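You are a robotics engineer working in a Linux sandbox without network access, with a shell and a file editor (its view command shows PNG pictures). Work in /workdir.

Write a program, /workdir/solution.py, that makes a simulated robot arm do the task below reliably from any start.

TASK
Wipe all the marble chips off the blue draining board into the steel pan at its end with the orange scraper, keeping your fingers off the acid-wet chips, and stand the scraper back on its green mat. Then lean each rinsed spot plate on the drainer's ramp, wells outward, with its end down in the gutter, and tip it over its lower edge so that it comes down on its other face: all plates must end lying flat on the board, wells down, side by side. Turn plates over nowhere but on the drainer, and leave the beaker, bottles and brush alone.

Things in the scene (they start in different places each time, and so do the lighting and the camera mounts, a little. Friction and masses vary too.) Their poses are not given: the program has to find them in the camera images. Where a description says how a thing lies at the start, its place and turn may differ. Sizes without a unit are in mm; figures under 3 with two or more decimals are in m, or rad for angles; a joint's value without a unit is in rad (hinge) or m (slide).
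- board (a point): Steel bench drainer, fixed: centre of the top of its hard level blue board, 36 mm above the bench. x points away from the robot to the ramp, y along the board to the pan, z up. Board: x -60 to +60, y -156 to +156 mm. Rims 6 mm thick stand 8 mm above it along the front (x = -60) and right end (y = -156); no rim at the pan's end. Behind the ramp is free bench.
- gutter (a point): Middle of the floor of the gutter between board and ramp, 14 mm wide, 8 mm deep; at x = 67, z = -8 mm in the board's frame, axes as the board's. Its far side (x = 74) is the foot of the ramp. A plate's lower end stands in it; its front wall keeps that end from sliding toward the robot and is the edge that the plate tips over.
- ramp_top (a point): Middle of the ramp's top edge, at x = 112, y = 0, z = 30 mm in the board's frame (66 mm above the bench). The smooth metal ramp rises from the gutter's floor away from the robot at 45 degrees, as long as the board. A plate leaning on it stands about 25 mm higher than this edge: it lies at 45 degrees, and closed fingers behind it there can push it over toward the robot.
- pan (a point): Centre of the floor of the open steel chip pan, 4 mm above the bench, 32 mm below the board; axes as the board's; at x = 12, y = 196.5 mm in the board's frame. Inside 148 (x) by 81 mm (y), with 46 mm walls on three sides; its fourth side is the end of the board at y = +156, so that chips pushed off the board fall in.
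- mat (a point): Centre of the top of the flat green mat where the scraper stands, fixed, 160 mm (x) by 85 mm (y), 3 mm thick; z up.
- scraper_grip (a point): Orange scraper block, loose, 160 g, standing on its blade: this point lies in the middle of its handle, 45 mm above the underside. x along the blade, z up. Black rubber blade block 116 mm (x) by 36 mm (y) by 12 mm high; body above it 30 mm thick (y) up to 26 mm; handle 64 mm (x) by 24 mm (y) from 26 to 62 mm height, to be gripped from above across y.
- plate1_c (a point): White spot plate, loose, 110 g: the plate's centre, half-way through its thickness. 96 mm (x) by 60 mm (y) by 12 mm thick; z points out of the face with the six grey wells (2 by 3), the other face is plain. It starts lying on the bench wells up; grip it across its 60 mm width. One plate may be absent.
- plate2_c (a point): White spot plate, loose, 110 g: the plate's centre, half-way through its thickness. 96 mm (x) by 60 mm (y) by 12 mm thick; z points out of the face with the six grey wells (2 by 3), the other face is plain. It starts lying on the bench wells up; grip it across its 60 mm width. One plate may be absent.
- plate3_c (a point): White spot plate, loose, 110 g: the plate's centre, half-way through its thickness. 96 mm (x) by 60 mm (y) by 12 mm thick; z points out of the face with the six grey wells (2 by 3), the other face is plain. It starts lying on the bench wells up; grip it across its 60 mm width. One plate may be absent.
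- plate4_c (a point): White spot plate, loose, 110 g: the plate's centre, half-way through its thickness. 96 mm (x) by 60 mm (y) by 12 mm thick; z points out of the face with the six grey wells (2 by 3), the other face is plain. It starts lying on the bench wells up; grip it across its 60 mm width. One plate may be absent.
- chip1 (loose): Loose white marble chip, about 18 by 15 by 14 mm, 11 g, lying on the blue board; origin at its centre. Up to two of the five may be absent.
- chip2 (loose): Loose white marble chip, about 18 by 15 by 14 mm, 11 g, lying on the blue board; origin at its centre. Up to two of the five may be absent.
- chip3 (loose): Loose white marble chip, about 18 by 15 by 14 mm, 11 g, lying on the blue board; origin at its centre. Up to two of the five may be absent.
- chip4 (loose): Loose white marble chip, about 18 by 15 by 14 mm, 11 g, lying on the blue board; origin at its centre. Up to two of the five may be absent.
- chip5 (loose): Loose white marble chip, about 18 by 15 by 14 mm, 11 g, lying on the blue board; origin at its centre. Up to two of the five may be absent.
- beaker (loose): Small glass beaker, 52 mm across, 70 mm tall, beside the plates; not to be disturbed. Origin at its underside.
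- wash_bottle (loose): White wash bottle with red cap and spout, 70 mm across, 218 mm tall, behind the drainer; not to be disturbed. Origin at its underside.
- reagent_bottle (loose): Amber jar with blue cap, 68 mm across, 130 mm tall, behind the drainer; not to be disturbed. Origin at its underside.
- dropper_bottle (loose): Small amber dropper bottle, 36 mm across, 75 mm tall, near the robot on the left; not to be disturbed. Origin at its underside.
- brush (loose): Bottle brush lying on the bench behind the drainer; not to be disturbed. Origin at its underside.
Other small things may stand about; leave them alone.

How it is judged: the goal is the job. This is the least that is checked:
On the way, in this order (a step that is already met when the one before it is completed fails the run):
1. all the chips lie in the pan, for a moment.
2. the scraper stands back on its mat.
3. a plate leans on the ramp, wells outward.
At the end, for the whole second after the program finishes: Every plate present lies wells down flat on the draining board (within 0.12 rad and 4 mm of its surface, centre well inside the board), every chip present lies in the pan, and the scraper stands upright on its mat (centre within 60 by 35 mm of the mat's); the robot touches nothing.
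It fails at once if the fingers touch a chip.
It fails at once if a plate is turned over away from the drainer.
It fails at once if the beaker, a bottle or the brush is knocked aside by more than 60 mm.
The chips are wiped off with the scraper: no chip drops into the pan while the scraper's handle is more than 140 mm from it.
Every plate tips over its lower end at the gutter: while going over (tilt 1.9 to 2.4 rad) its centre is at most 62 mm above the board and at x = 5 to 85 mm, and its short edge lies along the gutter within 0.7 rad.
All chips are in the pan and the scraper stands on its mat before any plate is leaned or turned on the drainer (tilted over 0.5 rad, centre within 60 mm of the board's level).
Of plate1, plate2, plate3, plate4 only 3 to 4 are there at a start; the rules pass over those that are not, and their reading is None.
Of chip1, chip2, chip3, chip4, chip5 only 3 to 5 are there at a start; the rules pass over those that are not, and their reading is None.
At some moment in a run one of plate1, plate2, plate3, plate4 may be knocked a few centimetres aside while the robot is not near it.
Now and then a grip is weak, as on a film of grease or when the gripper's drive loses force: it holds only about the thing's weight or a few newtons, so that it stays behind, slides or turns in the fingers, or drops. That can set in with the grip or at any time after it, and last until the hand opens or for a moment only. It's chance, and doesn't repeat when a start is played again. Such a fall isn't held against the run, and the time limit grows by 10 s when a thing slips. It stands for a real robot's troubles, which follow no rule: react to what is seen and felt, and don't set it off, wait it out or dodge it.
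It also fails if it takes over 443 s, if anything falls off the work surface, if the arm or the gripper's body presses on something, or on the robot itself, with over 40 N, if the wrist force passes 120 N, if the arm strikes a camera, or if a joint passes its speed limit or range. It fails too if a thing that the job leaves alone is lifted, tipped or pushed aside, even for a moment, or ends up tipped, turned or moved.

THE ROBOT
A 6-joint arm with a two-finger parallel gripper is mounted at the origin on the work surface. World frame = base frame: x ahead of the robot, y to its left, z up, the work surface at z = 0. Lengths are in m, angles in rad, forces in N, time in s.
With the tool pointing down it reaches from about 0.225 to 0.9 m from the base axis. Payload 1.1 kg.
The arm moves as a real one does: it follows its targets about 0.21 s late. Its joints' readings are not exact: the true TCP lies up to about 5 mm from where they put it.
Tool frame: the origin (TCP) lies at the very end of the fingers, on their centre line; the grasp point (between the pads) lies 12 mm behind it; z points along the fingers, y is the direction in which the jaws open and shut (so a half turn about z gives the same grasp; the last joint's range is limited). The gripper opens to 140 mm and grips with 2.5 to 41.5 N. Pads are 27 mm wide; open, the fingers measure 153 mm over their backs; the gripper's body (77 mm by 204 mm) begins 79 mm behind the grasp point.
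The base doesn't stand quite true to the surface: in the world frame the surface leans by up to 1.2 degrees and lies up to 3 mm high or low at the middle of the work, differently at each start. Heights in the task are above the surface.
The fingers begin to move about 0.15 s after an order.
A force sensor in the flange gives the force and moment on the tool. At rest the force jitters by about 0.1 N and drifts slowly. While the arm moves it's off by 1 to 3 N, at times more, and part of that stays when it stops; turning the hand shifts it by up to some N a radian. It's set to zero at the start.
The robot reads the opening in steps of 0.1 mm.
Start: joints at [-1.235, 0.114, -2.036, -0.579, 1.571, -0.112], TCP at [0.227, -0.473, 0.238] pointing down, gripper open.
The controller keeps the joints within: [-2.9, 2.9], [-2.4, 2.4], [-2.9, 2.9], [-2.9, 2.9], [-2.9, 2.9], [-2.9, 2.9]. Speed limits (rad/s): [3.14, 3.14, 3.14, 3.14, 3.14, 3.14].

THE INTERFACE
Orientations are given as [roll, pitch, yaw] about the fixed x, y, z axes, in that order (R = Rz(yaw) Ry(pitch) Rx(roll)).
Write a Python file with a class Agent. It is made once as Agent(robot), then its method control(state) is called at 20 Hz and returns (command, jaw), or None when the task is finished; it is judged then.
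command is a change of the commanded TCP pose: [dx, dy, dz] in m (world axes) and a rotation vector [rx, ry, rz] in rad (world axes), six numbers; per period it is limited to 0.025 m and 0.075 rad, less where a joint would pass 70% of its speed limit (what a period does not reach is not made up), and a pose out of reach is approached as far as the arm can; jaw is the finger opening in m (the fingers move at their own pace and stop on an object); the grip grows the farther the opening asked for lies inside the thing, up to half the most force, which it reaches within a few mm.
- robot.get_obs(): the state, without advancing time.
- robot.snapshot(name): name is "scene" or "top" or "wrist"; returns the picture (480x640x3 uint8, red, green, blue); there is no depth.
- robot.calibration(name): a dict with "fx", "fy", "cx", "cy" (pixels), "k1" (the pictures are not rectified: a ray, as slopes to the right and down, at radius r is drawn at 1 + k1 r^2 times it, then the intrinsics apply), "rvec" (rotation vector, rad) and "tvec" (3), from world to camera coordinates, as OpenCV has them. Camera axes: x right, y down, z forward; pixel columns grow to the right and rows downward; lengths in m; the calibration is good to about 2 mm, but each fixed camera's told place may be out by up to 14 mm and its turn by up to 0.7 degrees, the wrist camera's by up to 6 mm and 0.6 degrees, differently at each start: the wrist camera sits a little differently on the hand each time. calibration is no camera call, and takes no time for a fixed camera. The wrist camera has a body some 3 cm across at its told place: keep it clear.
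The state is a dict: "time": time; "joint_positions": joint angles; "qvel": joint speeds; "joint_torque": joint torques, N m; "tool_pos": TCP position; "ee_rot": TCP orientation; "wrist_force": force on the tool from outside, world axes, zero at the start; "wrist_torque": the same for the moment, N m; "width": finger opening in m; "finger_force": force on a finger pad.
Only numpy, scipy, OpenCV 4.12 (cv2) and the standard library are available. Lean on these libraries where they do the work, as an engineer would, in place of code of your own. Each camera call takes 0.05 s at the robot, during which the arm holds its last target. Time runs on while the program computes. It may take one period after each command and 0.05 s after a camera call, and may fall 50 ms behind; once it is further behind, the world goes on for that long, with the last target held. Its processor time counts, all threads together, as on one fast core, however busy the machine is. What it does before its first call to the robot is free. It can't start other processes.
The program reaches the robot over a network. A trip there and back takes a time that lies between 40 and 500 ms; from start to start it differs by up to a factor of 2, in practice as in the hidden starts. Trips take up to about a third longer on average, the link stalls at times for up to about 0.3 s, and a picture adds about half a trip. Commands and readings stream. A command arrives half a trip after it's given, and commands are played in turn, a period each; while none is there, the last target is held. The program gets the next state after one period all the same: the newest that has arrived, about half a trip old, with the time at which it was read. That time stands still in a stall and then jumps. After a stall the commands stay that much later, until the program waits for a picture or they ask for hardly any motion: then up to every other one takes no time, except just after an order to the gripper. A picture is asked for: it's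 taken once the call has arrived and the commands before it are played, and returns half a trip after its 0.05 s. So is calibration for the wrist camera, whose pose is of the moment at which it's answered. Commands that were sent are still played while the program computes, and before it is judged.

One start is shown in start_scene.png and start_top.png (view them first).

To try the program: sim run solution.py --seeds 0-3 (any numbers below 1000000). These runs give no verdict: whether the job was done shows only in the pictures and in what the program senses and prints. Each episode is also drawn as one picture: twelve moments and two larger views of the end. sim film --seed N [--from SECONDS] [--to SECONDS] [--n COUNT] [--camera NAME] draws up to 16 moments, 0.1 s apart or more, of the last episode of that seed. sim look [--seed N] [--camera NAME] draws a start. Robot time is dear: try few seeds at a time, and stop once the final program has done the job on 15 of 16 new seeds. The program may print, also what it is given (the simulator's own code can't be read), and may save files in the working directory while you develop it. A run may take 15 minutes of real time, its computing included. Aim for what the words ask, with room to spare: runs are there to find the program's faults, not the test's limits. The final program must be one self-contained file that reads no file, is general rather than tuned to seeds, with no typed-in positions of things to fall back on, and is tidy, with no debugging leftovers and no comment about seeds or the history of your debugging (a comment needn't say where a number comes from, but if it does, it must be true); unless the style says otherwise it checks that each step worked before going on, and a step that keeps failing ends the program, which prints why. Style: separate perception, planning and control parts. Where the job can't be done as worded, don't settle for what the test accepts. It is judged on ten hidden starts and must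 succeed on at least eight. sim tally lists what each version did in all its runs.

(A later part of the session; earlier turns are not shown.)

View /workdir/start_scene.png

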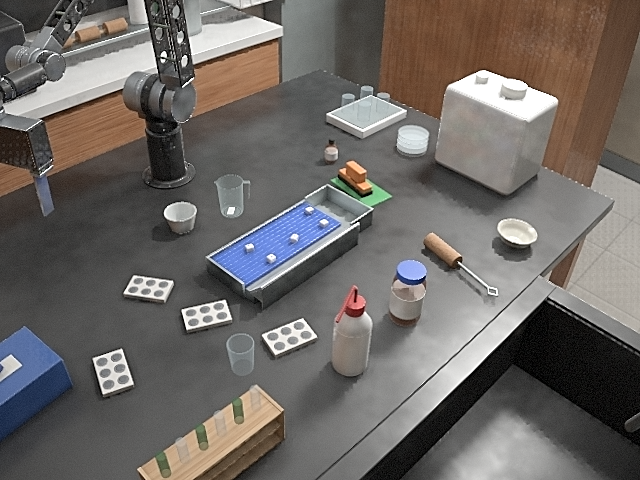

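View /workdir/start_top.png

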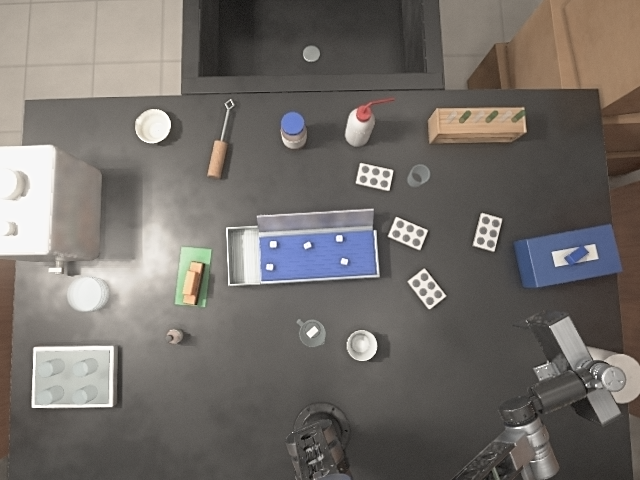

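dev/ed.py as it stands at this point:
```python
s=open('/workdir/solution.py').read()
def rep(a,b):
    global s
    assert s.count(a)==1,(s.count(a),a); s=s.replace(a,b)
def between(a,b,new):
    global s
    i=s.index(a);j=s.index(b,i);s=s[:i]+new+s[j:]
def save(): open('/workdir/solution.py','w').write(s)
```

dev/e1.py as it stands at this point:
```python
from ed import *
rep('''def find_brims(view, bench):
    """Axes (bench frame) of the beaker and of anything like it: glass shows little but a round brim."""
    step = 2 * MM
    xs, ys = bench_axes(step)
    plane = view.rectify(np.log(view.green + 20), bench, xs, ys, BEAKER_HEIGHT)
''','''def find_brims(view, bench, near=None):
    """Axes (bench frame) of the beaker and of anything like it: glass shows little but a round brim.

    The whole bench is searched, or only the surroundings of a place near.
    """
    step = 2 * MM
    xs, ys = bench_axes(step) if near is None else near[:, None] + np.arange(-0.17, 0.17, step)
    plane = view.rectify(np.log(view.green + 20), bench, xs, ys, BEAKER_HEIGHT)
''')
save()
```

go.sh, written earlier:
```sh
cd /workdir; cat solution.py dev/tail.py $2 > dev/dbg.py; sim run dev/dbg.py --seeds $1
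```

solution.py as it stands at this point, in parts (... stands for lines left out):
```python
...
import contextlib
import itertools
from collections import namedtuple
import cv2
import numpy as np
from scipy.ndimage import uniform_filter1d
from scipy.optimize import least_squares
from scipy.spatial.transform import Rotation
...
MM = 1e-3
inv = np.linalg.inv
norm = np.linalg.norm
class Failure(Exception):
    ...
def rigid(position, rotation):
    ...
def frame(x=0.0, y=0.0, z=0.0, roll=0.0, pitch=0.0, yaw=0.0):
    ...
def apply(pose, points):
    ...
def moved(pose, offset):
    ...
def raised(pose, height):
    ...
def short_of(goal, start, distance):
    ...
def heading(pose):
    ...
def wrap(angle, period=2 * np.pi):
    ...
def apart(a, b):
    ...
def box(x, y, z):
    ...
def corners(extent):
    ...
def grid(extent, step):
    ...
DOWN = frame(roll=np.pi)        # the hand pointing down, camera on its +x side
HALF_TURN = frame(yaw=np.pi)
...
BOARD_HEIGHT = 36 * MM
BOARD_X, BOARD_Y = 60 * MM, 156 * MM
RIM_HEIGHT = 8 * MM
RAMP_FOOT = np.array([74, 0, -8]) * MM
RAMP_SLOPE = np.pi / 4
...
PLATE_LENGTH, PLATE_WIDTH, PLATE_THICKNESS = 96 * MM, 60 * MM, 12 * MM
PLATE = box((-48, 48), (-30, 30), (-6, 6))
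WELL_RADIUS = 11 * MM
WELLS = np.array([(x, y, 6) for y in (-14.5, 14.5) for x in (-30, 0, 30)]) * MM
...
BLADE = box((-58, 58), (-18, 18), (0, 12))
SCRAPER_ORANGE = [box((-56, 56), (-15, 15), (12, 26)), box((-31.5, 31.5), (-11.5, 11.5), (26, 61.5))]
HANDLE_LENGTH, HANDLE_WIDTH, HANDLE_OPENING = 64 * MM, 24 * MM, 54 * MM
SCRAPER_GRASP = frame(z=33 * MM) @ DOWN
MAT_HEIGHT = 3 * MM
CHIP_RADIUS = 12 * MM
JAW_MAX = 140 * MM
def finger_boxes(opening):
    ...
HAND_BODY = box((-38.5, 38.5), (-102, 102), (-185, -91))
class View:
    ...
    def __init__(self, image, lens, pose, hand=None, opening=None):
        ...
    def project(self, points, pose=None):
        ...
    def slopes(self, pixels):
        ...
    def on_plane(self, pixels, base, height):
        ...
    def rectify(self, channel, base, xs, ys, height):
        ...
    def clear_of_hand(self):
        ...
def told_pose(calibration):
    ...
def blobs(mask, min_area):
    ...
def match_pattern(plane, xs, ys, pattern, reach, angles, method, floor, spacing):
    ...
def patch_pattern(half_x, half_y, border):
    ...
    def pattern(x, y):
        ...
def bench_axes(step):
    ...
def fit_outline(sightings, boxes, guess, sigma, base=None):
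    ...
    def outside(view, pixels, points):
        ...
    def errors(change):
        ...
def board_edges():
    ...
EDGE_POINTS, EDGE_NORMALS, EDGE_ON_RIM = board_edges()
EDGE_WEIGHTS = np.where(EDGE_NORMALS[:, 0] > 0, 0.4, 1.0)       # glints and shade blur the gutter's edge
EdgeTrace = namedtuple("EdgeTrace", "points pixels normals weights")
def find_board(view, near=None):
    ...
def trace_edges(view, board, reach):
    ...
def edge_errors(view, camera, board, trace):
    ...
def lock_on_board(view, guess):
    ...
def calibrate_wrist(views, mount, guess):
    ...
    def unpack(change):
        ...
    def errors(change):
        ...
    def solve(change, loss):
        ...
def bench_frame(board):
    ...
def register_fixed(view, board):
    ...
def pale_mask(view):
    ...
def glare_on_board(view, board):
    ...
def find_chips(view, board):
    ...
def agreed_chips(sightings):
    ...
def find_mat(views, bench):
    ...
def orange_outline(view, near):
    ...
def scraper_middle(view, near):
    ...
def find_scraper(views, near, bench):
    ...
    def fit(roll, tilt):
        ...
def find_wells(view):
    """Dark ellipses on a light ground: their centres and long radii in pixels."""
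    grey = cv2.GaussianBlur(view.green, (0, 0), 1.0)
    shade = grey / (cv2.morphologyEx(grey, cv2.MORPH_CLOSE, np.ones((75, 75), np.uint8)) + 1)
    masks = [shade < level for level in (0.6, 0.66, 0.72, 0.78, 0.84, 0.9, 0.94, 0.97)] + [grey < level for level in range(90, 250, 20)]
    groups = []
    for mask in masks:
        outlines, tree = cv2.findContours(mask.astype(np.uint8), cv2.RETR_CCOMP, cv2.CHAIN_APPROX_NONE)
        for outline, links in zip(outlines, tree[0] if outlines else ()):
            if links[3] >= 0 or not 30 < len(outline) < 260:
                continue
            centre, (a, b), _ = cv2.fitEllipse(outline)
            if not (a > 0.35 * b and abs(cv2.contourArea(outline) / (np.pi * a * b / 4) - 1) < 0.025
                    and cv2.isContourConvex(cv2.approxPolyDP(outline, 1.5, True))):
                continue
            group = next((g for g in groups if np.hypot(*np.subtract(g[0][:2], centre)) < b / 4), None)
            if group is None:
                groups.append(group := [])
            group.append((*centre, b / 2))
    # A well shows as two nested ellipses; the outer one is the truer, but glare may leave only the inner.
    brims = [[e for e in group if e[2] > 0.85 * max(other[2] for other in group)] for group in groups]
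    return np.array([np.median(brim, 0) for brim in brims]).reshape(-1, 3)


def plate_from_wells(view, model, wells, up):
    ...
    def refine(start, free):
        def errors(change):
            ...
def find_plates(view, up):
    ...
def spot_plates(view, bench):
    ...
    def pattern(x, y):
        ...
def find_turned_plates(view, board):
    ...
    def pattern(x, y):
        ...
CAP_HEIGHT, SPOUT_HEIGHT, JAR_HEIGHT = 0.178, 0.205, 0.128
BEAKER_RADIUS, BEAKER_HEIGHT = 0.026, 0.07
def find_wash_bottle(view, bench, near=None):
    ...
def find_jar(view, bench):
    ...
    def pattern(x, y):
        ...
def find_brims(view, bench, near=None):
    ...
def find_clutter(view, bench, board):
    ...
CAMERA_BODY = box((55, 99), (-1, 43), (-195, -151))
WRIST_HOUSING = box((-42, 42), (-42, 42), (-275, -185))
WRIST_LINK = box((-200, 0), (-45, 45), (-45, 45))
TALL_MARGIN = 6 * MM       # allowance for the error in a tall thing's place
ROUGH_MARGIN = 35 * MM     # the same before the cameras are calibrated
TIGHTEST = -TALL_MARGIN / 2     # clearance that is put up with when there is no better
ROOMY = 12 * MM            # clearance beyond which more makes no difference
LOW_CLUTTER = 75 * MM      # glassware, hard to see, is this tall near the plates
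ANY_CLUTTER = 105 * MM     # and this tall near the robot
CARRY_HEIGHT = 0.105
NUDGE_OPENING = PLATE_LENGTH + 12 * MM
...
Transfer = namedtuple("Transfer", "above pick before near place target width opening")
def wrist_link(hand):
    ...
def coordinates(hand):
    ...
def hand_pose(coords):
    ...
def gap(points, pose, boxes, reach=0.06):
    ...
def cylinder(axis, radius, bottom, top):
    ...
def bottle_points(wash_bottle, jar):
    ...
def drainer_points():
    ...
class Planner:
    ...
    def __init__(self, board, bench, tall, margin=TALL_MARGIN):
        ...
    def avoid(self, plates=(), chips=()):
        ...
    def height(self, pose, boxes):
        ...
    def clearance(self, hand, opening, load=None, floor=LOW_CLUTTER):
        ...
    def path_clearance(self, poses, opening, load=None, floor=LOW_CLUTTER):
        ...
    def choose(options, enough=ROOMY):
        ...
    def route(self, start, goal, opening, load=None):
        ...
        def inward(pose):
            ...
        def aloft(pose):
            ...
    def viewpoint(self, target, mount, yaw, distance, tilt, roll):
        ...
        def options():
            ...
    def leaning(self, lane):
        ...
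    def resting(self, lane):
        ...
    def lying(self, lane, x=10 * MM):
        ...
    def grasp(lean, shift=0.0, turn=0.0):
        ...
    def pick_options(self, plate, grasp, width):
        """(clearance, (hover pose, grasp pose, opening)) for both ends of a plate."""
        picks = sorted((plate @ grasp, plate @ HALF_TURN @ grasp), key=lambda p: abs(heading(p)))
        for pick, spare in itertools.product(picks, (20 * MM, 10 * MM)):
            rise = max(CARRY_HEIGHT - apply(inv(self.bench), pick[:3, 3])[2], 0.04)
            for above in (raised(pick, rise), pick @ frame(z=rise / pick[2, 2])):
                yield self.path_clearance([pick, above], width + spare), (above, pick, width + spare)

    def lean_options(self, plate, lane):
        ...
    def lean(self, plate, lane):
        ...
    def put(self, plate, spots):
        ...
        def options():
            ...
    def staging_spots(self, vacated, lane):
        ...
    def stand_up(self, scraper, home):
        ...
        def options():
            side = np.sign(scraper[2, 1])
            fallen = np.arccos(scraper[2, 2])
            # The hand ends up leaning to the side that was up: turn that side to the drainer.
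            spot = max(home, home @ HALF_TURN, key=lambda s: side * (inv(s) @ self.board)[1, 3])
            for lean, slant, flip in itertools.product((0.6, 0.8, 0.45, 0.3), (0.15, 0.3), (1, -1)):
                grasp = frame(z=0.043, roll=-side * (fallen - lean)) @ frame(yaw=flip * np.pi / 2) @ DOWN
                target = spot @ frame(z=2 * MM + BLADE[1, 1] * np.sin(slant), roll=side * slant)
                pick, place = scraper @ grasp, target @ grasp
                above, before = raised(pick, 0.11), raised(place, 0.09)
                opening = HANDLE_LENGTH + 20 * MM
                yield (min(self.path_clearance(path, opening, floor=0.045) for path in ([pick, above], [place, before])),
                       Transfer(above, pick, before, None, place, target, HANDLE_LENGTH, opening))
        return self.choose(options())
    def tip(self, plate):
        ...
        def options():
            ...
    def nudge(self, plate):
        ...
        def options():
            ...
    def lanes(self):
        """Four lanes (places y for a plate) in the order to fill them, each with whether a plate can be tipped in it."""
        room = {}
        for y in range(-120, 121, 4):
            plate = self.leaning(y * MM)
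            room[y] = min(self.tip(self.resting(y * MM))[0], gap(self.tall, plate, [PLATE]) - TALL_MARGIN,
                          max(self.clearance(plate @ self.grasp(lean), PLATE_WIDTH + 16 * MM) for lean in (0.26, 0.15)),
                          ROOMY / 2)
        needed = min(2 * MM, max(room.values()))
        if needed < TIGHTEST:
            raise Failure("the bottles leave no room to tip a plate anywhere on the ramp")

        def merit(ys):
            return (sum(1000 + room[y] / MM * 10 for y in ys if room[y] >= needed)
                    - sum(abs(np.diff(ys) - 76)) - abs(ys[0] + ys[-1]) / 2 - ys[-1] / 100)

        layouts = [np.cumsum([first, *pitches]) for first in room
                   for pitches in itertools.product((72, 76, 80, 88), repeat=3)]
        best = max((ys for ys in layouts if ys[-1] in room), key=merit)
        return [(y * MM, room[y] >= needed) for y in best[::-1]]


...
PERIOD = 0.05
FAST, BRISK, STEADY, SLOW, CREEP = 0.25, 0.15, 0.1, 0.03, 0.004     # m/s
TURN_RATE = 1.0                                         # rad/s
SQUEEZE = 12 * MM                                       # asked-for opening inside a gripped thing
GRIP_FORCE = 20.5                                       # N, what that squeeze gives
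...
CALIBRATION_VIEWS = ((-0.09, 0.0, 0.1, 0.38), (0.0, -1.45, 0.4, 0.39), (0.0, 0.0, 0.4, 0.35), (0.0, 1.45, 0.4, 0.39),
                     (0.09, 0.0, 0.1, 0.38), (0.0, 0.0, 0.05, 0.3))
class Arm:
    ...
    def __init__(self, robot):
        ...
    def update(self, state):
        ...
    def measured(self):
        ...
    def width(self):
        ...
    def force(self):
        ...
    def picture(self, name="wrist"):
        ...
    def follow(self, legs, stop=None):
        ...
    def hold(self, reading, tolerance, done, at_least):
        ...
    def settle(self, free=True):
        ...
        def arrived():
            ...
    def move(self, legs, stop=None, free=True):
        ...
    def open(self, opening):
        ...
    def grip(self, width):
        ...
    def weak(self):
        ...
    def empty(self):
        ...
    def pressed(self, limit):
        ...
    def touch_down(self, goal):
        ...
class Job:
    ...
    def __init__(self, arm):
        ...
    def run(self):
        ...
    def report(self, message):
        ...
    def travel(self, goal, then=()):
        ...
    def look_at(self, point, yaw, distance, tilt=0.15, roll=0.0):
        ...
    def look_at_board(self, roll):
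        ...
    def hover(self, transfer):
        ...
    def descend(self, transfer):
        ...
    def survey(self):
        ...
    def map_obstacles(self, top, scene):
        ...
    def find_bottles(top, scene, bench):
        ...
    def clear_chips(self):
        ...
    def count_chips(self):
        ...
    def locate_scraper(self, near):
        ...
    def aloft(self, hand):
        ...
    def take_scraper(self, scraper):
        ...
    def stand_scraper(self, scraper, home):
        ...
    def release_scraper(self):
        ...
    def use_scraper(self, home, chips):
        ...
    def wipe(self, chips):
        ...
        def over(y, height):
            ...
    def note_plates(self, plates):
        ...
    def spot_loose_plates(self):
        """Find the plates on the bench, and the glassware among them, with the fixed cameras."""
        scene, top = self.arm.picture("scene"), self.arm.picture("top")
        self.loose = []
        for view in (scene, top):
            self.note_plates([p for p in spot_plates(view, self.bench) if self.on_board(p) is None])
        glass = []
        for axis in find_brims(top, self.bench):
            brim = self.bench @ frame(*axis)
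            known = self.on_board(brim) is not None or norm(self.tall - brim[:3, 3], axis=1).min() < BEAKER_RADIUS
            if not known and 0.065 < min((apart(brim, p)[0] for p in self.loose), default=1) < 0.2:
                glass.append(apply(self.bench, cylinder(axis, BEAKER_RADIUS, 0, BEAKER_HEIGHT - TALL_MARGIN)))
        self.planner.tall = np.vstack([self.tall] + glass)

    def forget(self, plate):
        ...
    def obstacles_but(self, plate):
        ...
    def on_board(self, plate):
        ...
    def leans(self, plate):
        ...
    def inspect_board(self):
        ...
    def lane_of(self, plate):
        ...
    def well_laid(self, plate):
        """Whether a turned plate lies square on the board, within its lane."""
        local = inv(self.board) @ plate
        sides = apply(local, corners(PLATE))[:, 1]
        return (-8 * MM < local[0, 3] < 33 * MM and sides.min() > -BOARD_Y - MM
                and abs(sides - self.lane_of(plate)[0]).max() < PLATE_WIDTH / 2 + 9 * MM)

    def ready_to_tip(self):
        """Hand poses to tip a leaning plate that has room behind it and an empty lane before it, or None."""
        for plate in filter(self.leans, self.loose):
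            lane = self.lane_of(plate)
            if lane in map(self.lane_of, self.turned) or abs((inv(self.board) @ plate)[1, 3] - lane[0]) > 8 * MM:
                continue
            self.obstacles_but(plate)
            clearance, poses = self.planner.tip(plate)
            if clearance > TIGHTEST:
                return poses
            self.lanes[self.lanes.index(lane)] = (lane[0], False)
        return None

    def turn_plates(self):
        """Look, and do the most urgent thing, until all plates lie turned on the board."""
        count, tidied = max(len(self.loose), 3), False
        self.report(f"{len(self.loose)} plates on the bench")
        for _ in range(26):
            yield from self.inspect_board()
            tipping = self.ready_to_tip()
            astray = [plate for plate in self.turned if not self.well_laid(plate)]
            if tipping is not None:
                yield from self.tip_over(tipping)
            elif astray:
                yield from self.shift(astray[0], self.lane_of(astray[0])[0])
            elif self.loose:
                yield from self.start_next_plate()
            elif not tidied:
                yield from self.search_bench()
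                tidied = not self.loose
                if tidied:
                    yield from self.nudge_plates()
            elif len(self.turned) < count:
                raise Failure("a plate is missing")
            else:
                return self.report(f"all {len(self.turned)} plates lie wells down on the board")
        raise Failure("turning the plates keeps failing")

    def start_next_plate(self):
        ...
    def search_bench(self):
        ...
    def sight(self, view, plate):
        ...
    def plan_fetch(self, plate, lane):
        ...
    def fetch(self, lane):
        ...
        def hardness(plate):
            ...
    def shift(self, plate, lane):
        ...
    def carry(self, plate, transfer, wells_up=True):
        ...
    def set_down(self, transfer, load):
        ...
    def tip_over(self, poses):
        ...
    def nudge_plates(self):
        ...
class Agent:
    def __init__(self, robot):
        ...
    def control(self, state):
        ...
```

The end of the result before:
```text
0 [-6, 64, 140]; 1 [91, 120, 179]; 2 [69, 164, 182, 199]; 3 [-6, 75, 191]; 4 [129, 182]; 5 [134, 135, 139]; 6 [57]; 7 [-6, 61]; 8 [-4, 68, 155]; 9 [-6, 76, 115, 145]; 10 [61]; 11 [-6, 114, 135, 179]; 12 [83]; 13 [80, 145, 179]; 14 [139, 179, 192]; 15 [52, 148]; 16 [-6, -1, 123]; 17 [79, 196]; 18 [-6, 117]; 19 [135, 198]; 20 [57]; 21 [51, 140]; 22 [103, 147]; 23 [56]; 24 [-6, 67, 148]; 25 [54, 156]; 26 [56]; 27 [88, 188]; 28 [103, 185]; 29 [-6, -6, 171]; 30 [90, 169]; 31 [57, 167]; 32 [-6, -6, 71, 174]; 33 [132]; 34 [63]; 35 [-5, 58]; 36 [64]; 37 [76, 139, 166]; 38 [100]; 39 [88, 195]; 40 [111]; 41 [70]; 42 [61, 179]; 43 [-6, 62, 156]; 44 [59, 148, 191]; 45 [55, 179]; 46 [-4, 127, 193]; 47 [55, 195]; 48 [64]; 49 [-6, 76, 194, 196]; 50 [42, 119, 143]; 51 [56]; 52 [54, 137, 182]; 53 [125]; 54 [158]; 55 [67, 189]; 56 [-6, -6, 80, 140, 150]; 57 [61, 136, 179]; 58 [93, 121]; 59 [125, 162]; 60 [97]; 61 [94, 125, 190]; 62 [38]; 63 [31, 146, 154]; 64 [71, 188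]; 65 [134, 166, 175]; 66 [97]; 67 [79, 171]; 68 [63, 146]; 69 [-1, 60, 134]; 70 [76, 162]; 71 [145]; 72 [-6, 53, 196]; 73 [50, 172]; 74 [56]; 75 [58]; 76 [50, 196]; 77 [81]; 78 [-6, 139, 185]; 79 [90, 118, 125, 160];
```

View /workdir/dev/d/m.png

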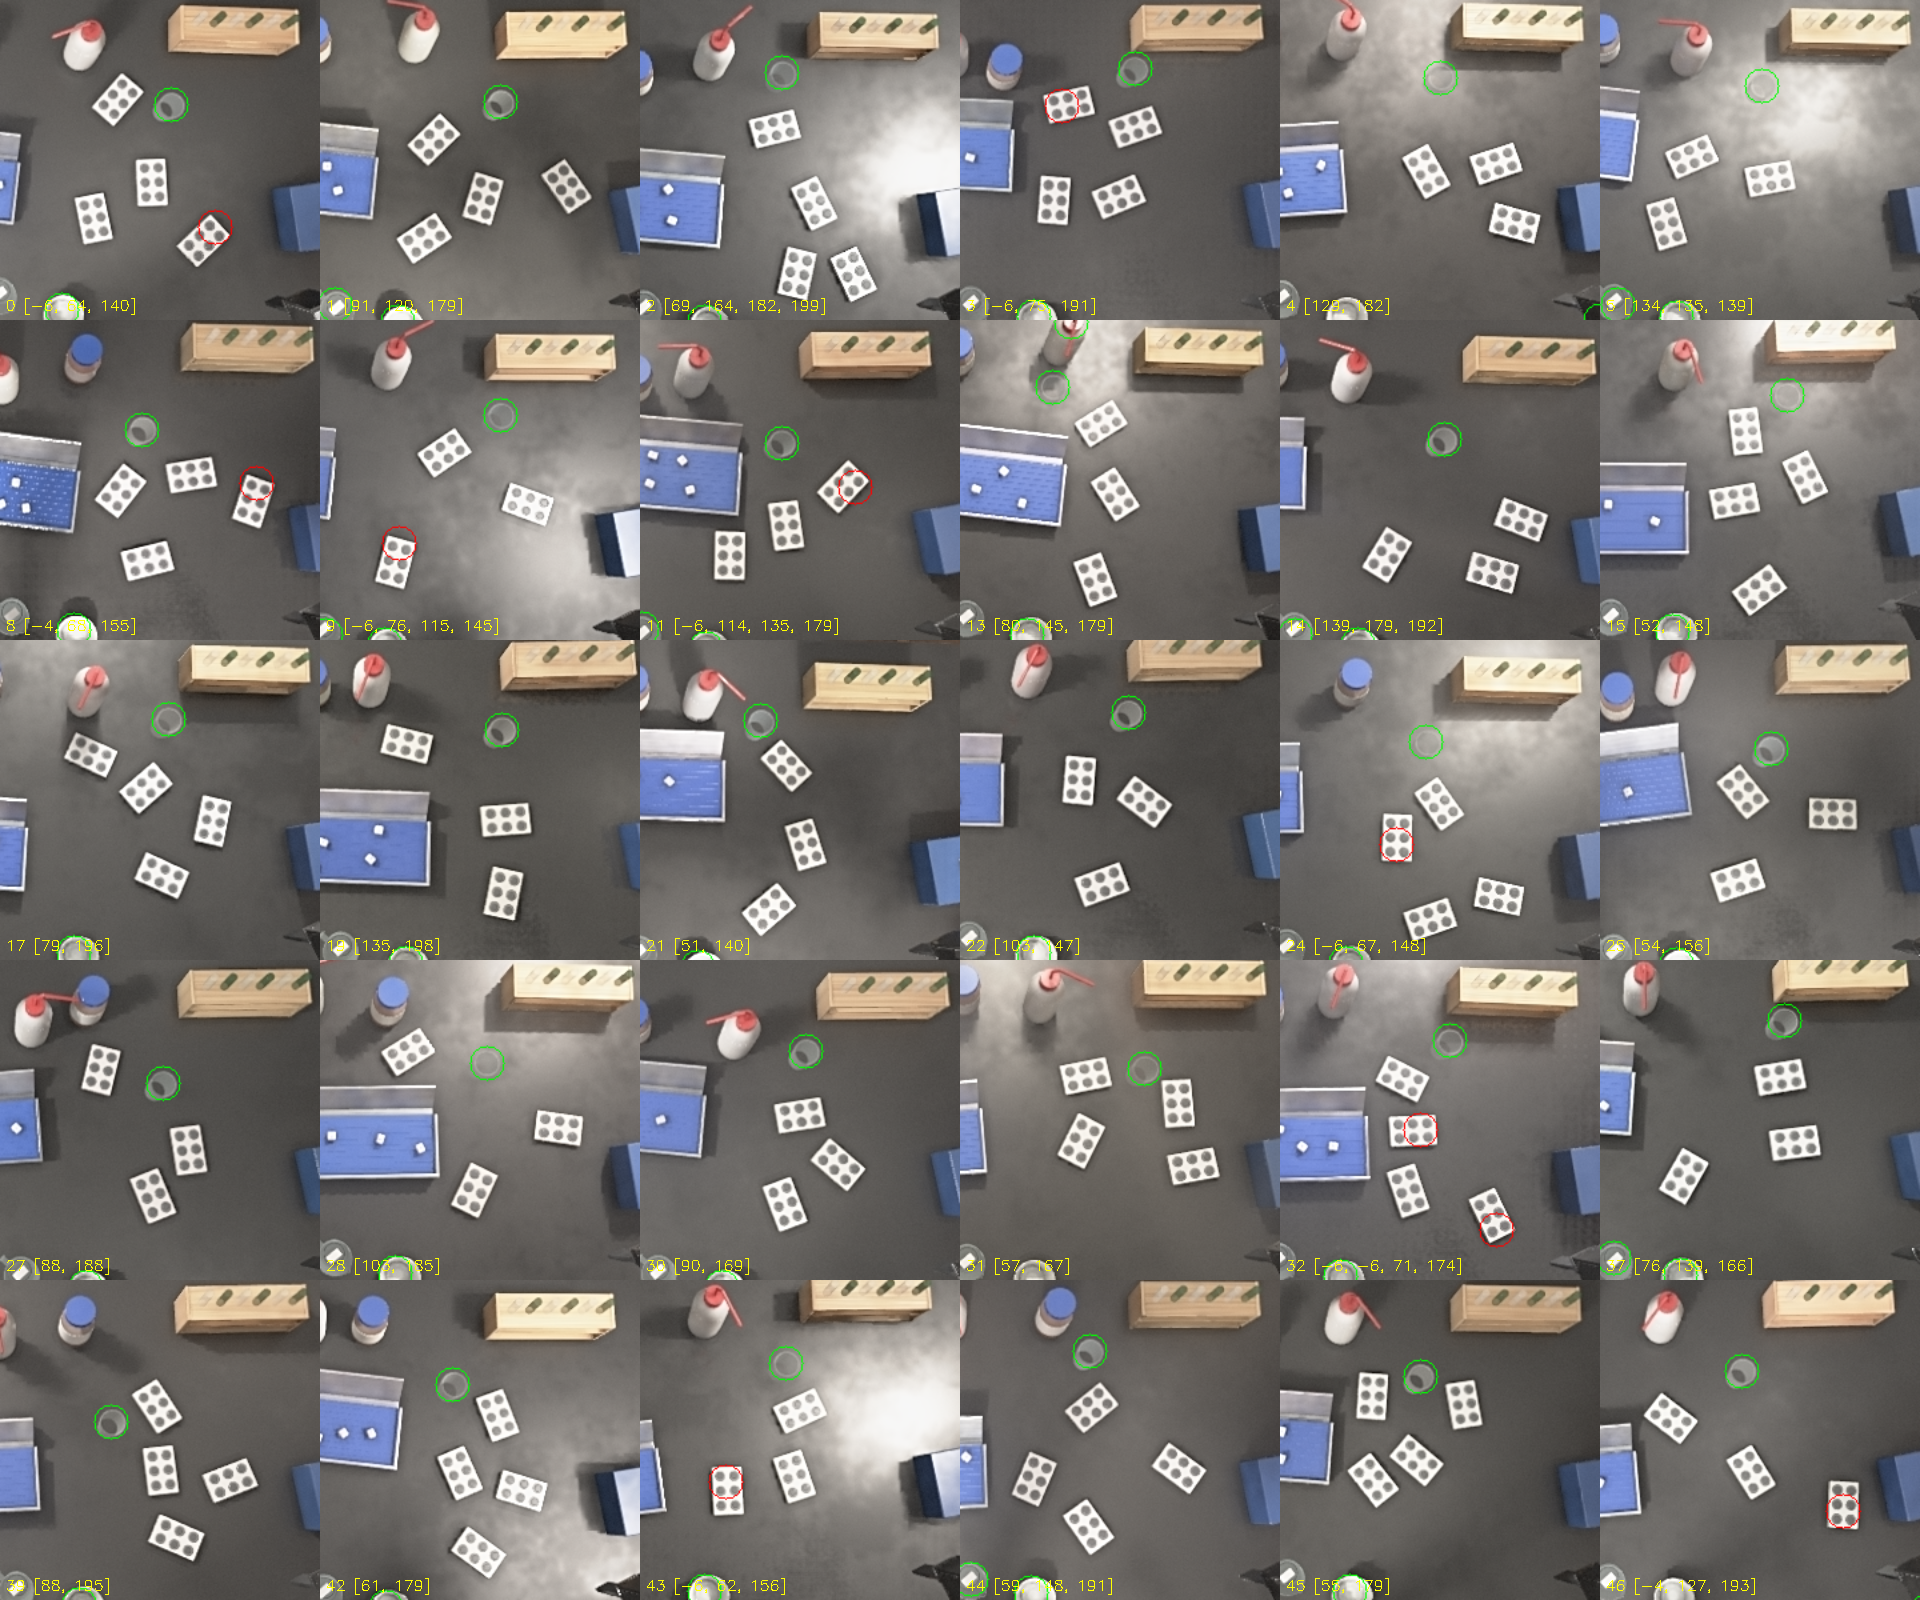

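```bash
cd /workdir/dev; cp v15.py ../solution.py; cat > e1.py <<'E'
from ed import *
rep('''            brim = self.bench @ frame(*axis)
            known = self.on_board(brim) is not None or norm(self.tall - brim[:3, 3], axis=1).min() < BEAKER_RADIUS
            if not known and 0.065 < min((apart(brim, p)[0] for p in self.loose), default=1) < 0.2:
''','''            foot = self.bench @ frame(*axis, PLATE_THICKNESS / 2)
            known = self.on_board(foot) is not None or norm(self.tall - foot[:3, 3], axis=1).min() < BEAKER_RADIUS
            to_plates = min((gap(foot[None, :3, 3], plate, [PLATE], 0.2) for plate in self.loose), default=0.2)
            if not known and BEAKER_RADIUS / 2 < to_plates < 0.15:      # a plate's wells can mimic a brim
''')
rep('''            for above in (raised(pick, rise), pick @ frame(z=rise / pick[2, 2])):
                yield self.path_clearance([pick, above], width + spare), (above, pick, width + spare)
''','''            # Straight up the plate comes no nearer to anything; along the leaning fingers it may.
            for above, load in ((raised(pick, rise), None), (pick @ frame(z=rise / pick[2, 2]), inv(pick) @ plate)):
                yield self.path_clearance([pick, above], width + spare, load), (above, pick, width + spare)
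''')
rep('''    masks = [shade < level for level in (0.6, 0.66, 0.72, 0.78, 0.84, 0.9, 0.94, 0.97)] + [grey < level for level in range(90, 250, 20)]
''','''    masks = [shade < level for level in (0.6, 0.66, 0.72, 0.78, 0.84, 0.9, 0.94, 0.97)]
    masks += [grey < level for level in range(90, 250, 20)]
''')
rep('''                yield (min(self.path_clearance(path, opening, floor=0.045) for path in ([pick, above], [place, before])),
                       Transfer(above, pick, before, None, place, target, HANDLE_LENGTH, opening))
''','''                room = min(self.path_clearance(path, opening, floor=0.045) for path in ([pick, above], [place, before]))
                yield room, Transfer(above, pick, before, None, place, target, HANDLE_LENGTH, opening)
''')
rep('''"""Four lanes (places y for a plate) in the order to fill them, each with whether a plate can be tipped in it."""''',
'''"""Four lanes (places y for a plate) in the order to fill them, each with whether there is room to tip."""''')
save()
E
python e1.py; cd ..; awk 'length>120{print FILENAME": "FNR}' solution.py; bash dev/go.sh 1004
```

```bash
cd /workdir; python -c "
import cv2,numpy as np
ims=[cv2.resize(cv2.imread('pics/film_28_%d.png'%s)[675:],(960,360),interpolation=cv2.INTER_AREA) for s in range(1000,1008)]
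cv2.imwrite('dev/d/m.png',np.vstack([np.hstack(ims[i:i+2]) for i in range(0,8,2)]))"
```

View /workdir/dev/d/m.png

```text
seed 1004: ran (234.88 s, 5.28 s of it while the program computed)
  peaks (forces smoothed over 0.04 s; joint_speed as a share of its limit): {'wrist_N': 7.05, 'joint_speed': 0.53}
  printed:
       24.9 #8 board [573.8  22.7  33.2   0.5  -0.1  -1.9] mount [-0.6 -5.9  4.1  0.1 -0.2  0.6] lanes [(112, True), (36, False), (-40, True), (-116, True)]
       35.3 #11 chips [array([-23., 114.]), array([29.,  8.]), array([-18.,  44.])] rolls [0.0, -0.33, 0.33]
       41.7 #13 scraper [510.5 438.    5.    0.    0.   -2.1]
       46.0 #13 grip 23.9 F 20.8 at [510.4 438.   37.9   0.    0.   -2.1]
      46.0 s  wiping 3 chips
       56.3 #13 touch [   6.2 -134.1   31. ]
       74.7 #13 touch [-76.6 412.9  -2.8]
       82.7 #15 scraper [511.  438.    5.    0.    0.   -2.4]
       87.5 #18 chips [] rolls [0.0, -0.33, 0.33]
      87.5 s  the chips are in the pan and the scraper is on its mat
      87.5 s  3 plates on the bench
       88.9 #19 loose [] turned []
       95.9 #20 grip 59.8 F 20.7 at [ 468.7 -265.1    5.1    0.    14.9  -68.8]
       108.8 #22 loose [array([ 99. , 111.7,  27.7,   0.1, -39.8,  -0.2])] turned []
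     108.8 s  tipping a plate
       120.6 #23 loose [] turned [array([ 29.8, 111.1,   0.2])]
       134.6 #25 grip 59.8 F 20.7 at [ 481.6 -445.     2.4    0.    14.9   43.5]
       147.7 #27 loose [array([ 98.9, -40.4,  27.1,   0.1, -39. ,  -0.2])] turned [array([ 29.8, 111.1,   0.2])]
     147.7 s  tipping a plate
       159.5 #28 loose [] turned [array([ 16.9, -37.2,  -4.2]), array([ 29.8, 111.2,  -0.4])]
       166.9 #29 grip 95.9 F 20.7 at [ 603.5 -242.9    1.2   -0.     0.    21.9]
       178.6 #30 loose [] turned [array([ 16.9, -37.2,  -4.1]), array([ 29.8, 111.1,   0.2])]
       185.4 #31 grip 59.8 F 20.7 at [ 468.9 -265.9    5.2    0.    14.9  -69.1]
       197.9 #33 loose [array([  99. , -116.5,   26.9,    0.4,  -39.4,   -0.3])] turned [array([ 16.9, -37.2,  -4.1]), array([ 29.8, 111.1,   0.2])]
     197.9 s  tipping a plate
       209.6 #34 loose [] turned [array([ 16.9, -37.2,  -4.1]), array([  26.6, -117.5,   -0. ]), array([ 29.8, 111.1,  -0.3])]
     212.6 s  nudging a plate off the gutter
     222.1 s  nudging a plate off the gutter
       233.2 #38 loose [] turned [array([  9.9, 111.5,  -0.3]), array([   9.7, -117.4,   -0. ]), array([ 17. , -37.2,  -4.2])]
     233.2 s  all 3 plates lie wells down on the board
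    tag 0370
seed 1004 drawn, picture: /workdir/pics/film_30_1004.png
1 run
```

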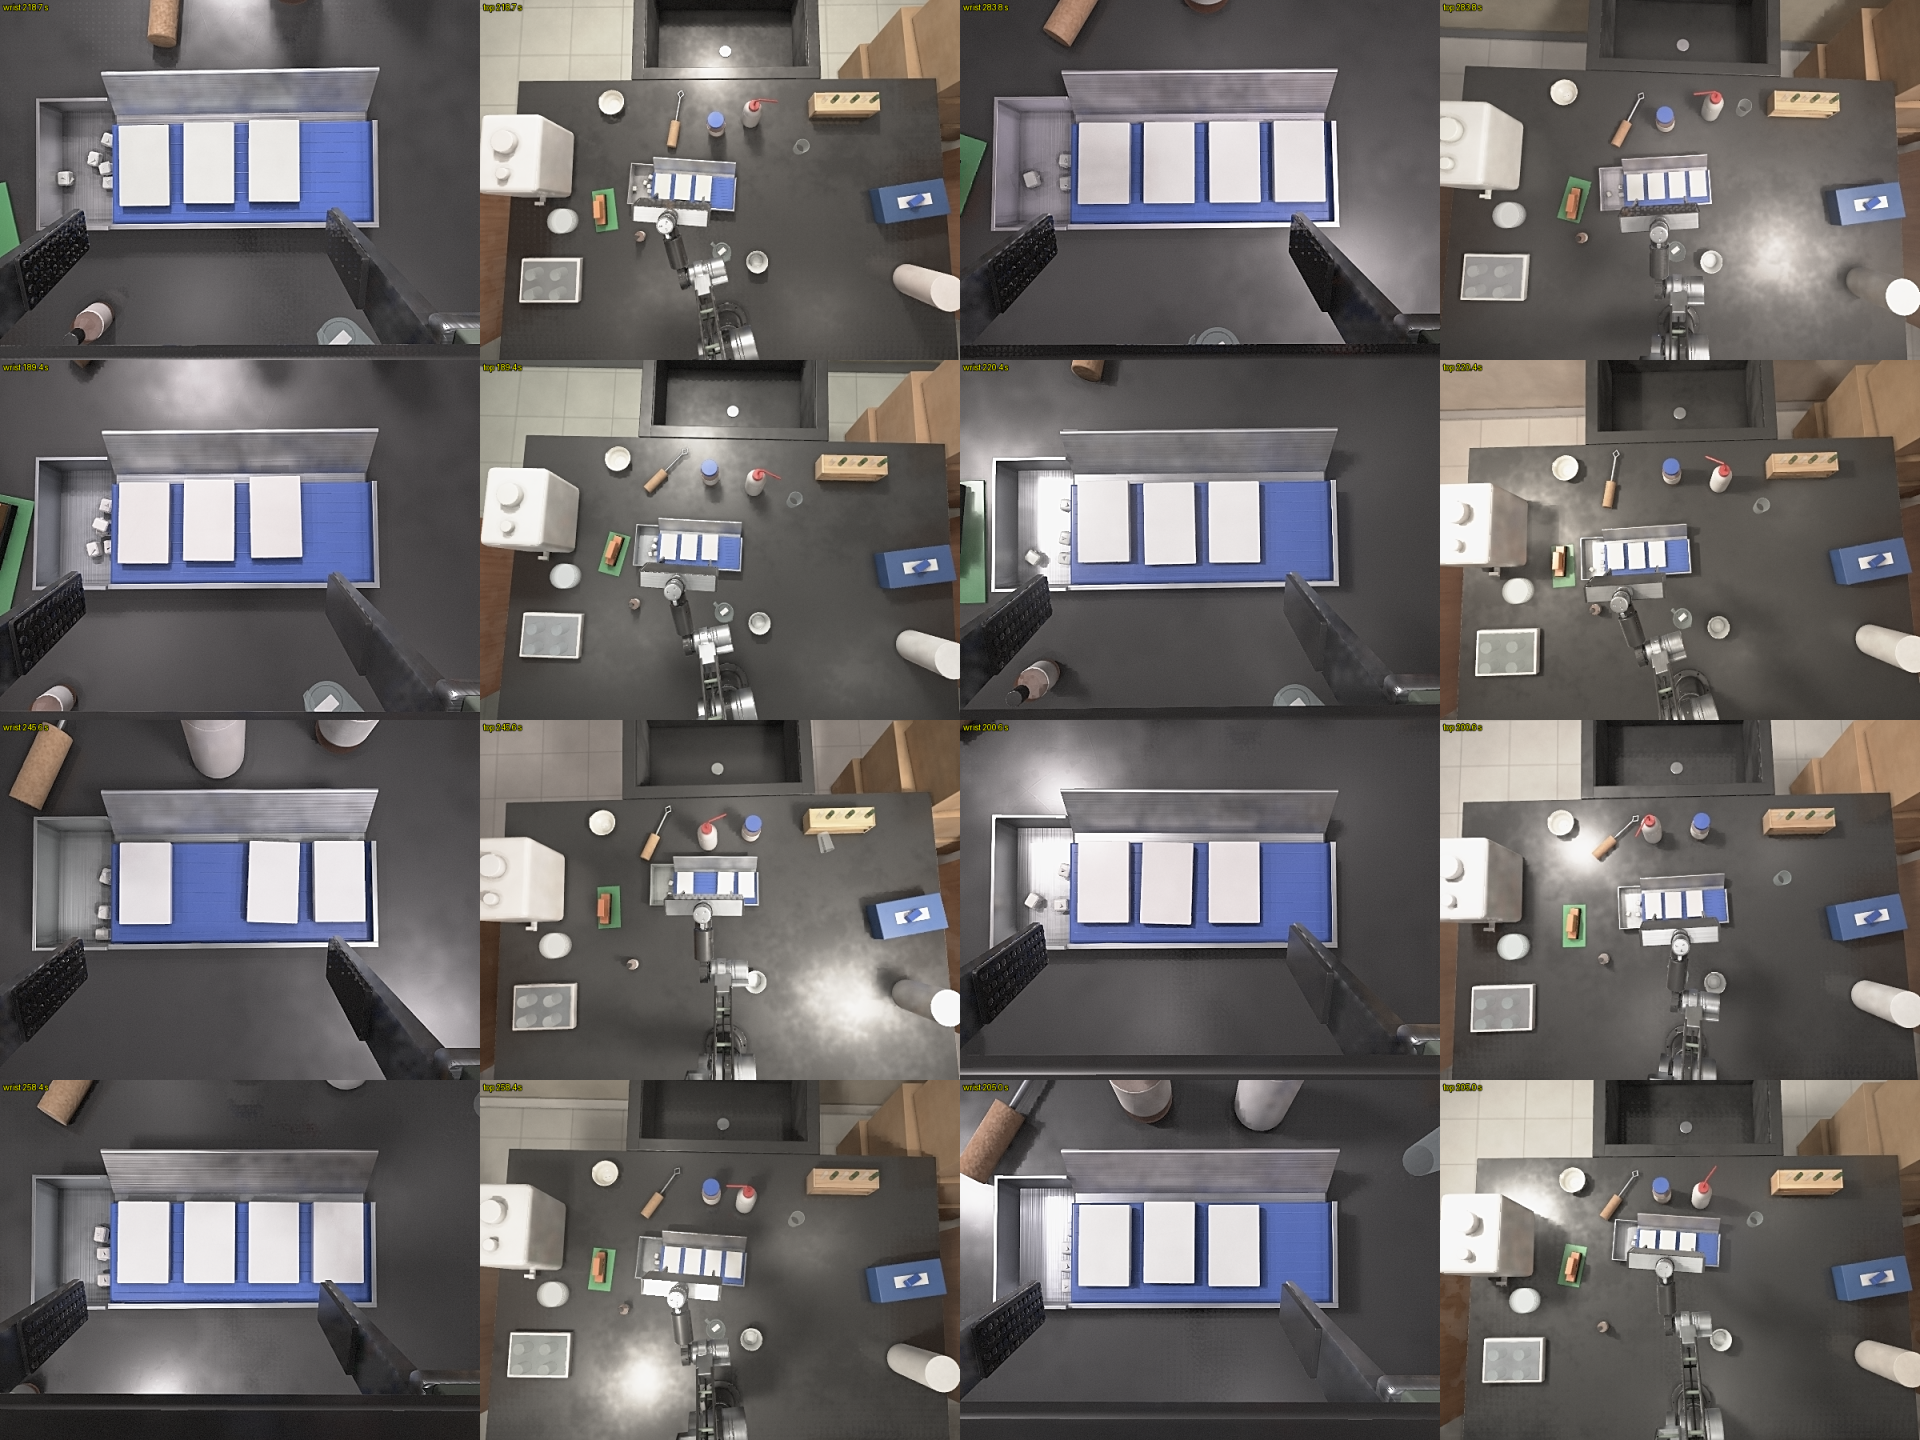

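```bash
cd /workdir/dev; cat > e1.py <<'E'
from ed import *
rep('''                raise Failure("a plate is missing")
            else:
''','''                raise Failure("a plate is missing")
            elif (closing := self.gap_in_row()) is not None:
                yield from self.shift(*closing)
            else:
''')
rep('''    def ready_to_tip(self):
''','''    def gap_in_row(self):
        """(plate, lane) that closes an empty lane between turned plates, or None if they lie side by side."""
        row = {self.lane_of(plate)[0]: plate for plate in self.turned}
        for y, _ in self.lanes:
            if min(row) < y < max(row) and y not in row:
                return row[min(min(row), max(row), key=lambda end: abs(end - y))], y
        return None

    def ready_to_tip(self):
''')
save()
E
python e1.py; cd ..; bash dev/go.sh 1004 | tail -16; sim tally | tail -2
```

```text
       167.1 #29 grip 95.9 F 20.7 at [ 603.5 -242.9    1.1   -0.     0.    21.8]
       178.8 #30 loose [] turned [array([  9.4, -40.5,  -0.8]), array([ 30.7, 111.6,  -0.1])]
       185.7 #31 grip 59.8 F 20.7 at [ 469.  -265.9    5.2    0.    14.9  -69.1]
       198.4 #33 loose [array([  99. , -116.4,   26.9,    0.5,  -39.4,   -0.3])] turned [array([  9.4, -40.4,  -0.8]), array([ 30.8, 111.6,  -0.1])]
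     198.4 s  tipping a plate
       210.1 #34 loose [] turned [array([  9.2, -40.5,  -0.8]), array([  23.2, -117.5,   -0. ]), array([ 30.8, 111.6,  -0.1])]
     213.3 s  nudging a plate off the gutter
     222.7 s  nudging a plate off the gutter
       233.8 #38 loose [] turned [array([  9.3, -40.4,  -0.8]), array([   9.7, -117.2,   -0.2]), array([  9.9, 111.9,  -0.3])]
     233.8 s  moving a turned plate to its place
       238.9 #38 grip 59.9 F 20.7 at [587.4 134.6  37.9   0.    0.   -2.1]
       248.4 #39 loose [] turned [array([10.2, 35.2, -0.2]), array([   9.7, -117.2,   -0.3]), array([  8.9, -40.6,  -0.8])]
     248.4 s  all 3 plates lie wells down on the board
    tag 0370
seed 1004 drawn, picture: /workdir/pics/film_31_1004.png
1 run
version 18, dev/dbg.py: 1 runs, on seeds 1004; peak wrist force 7 N, highest fall 16 mm, largest shift of a thing to be left alone 0 mm
The program as it stands hasn't run.
```

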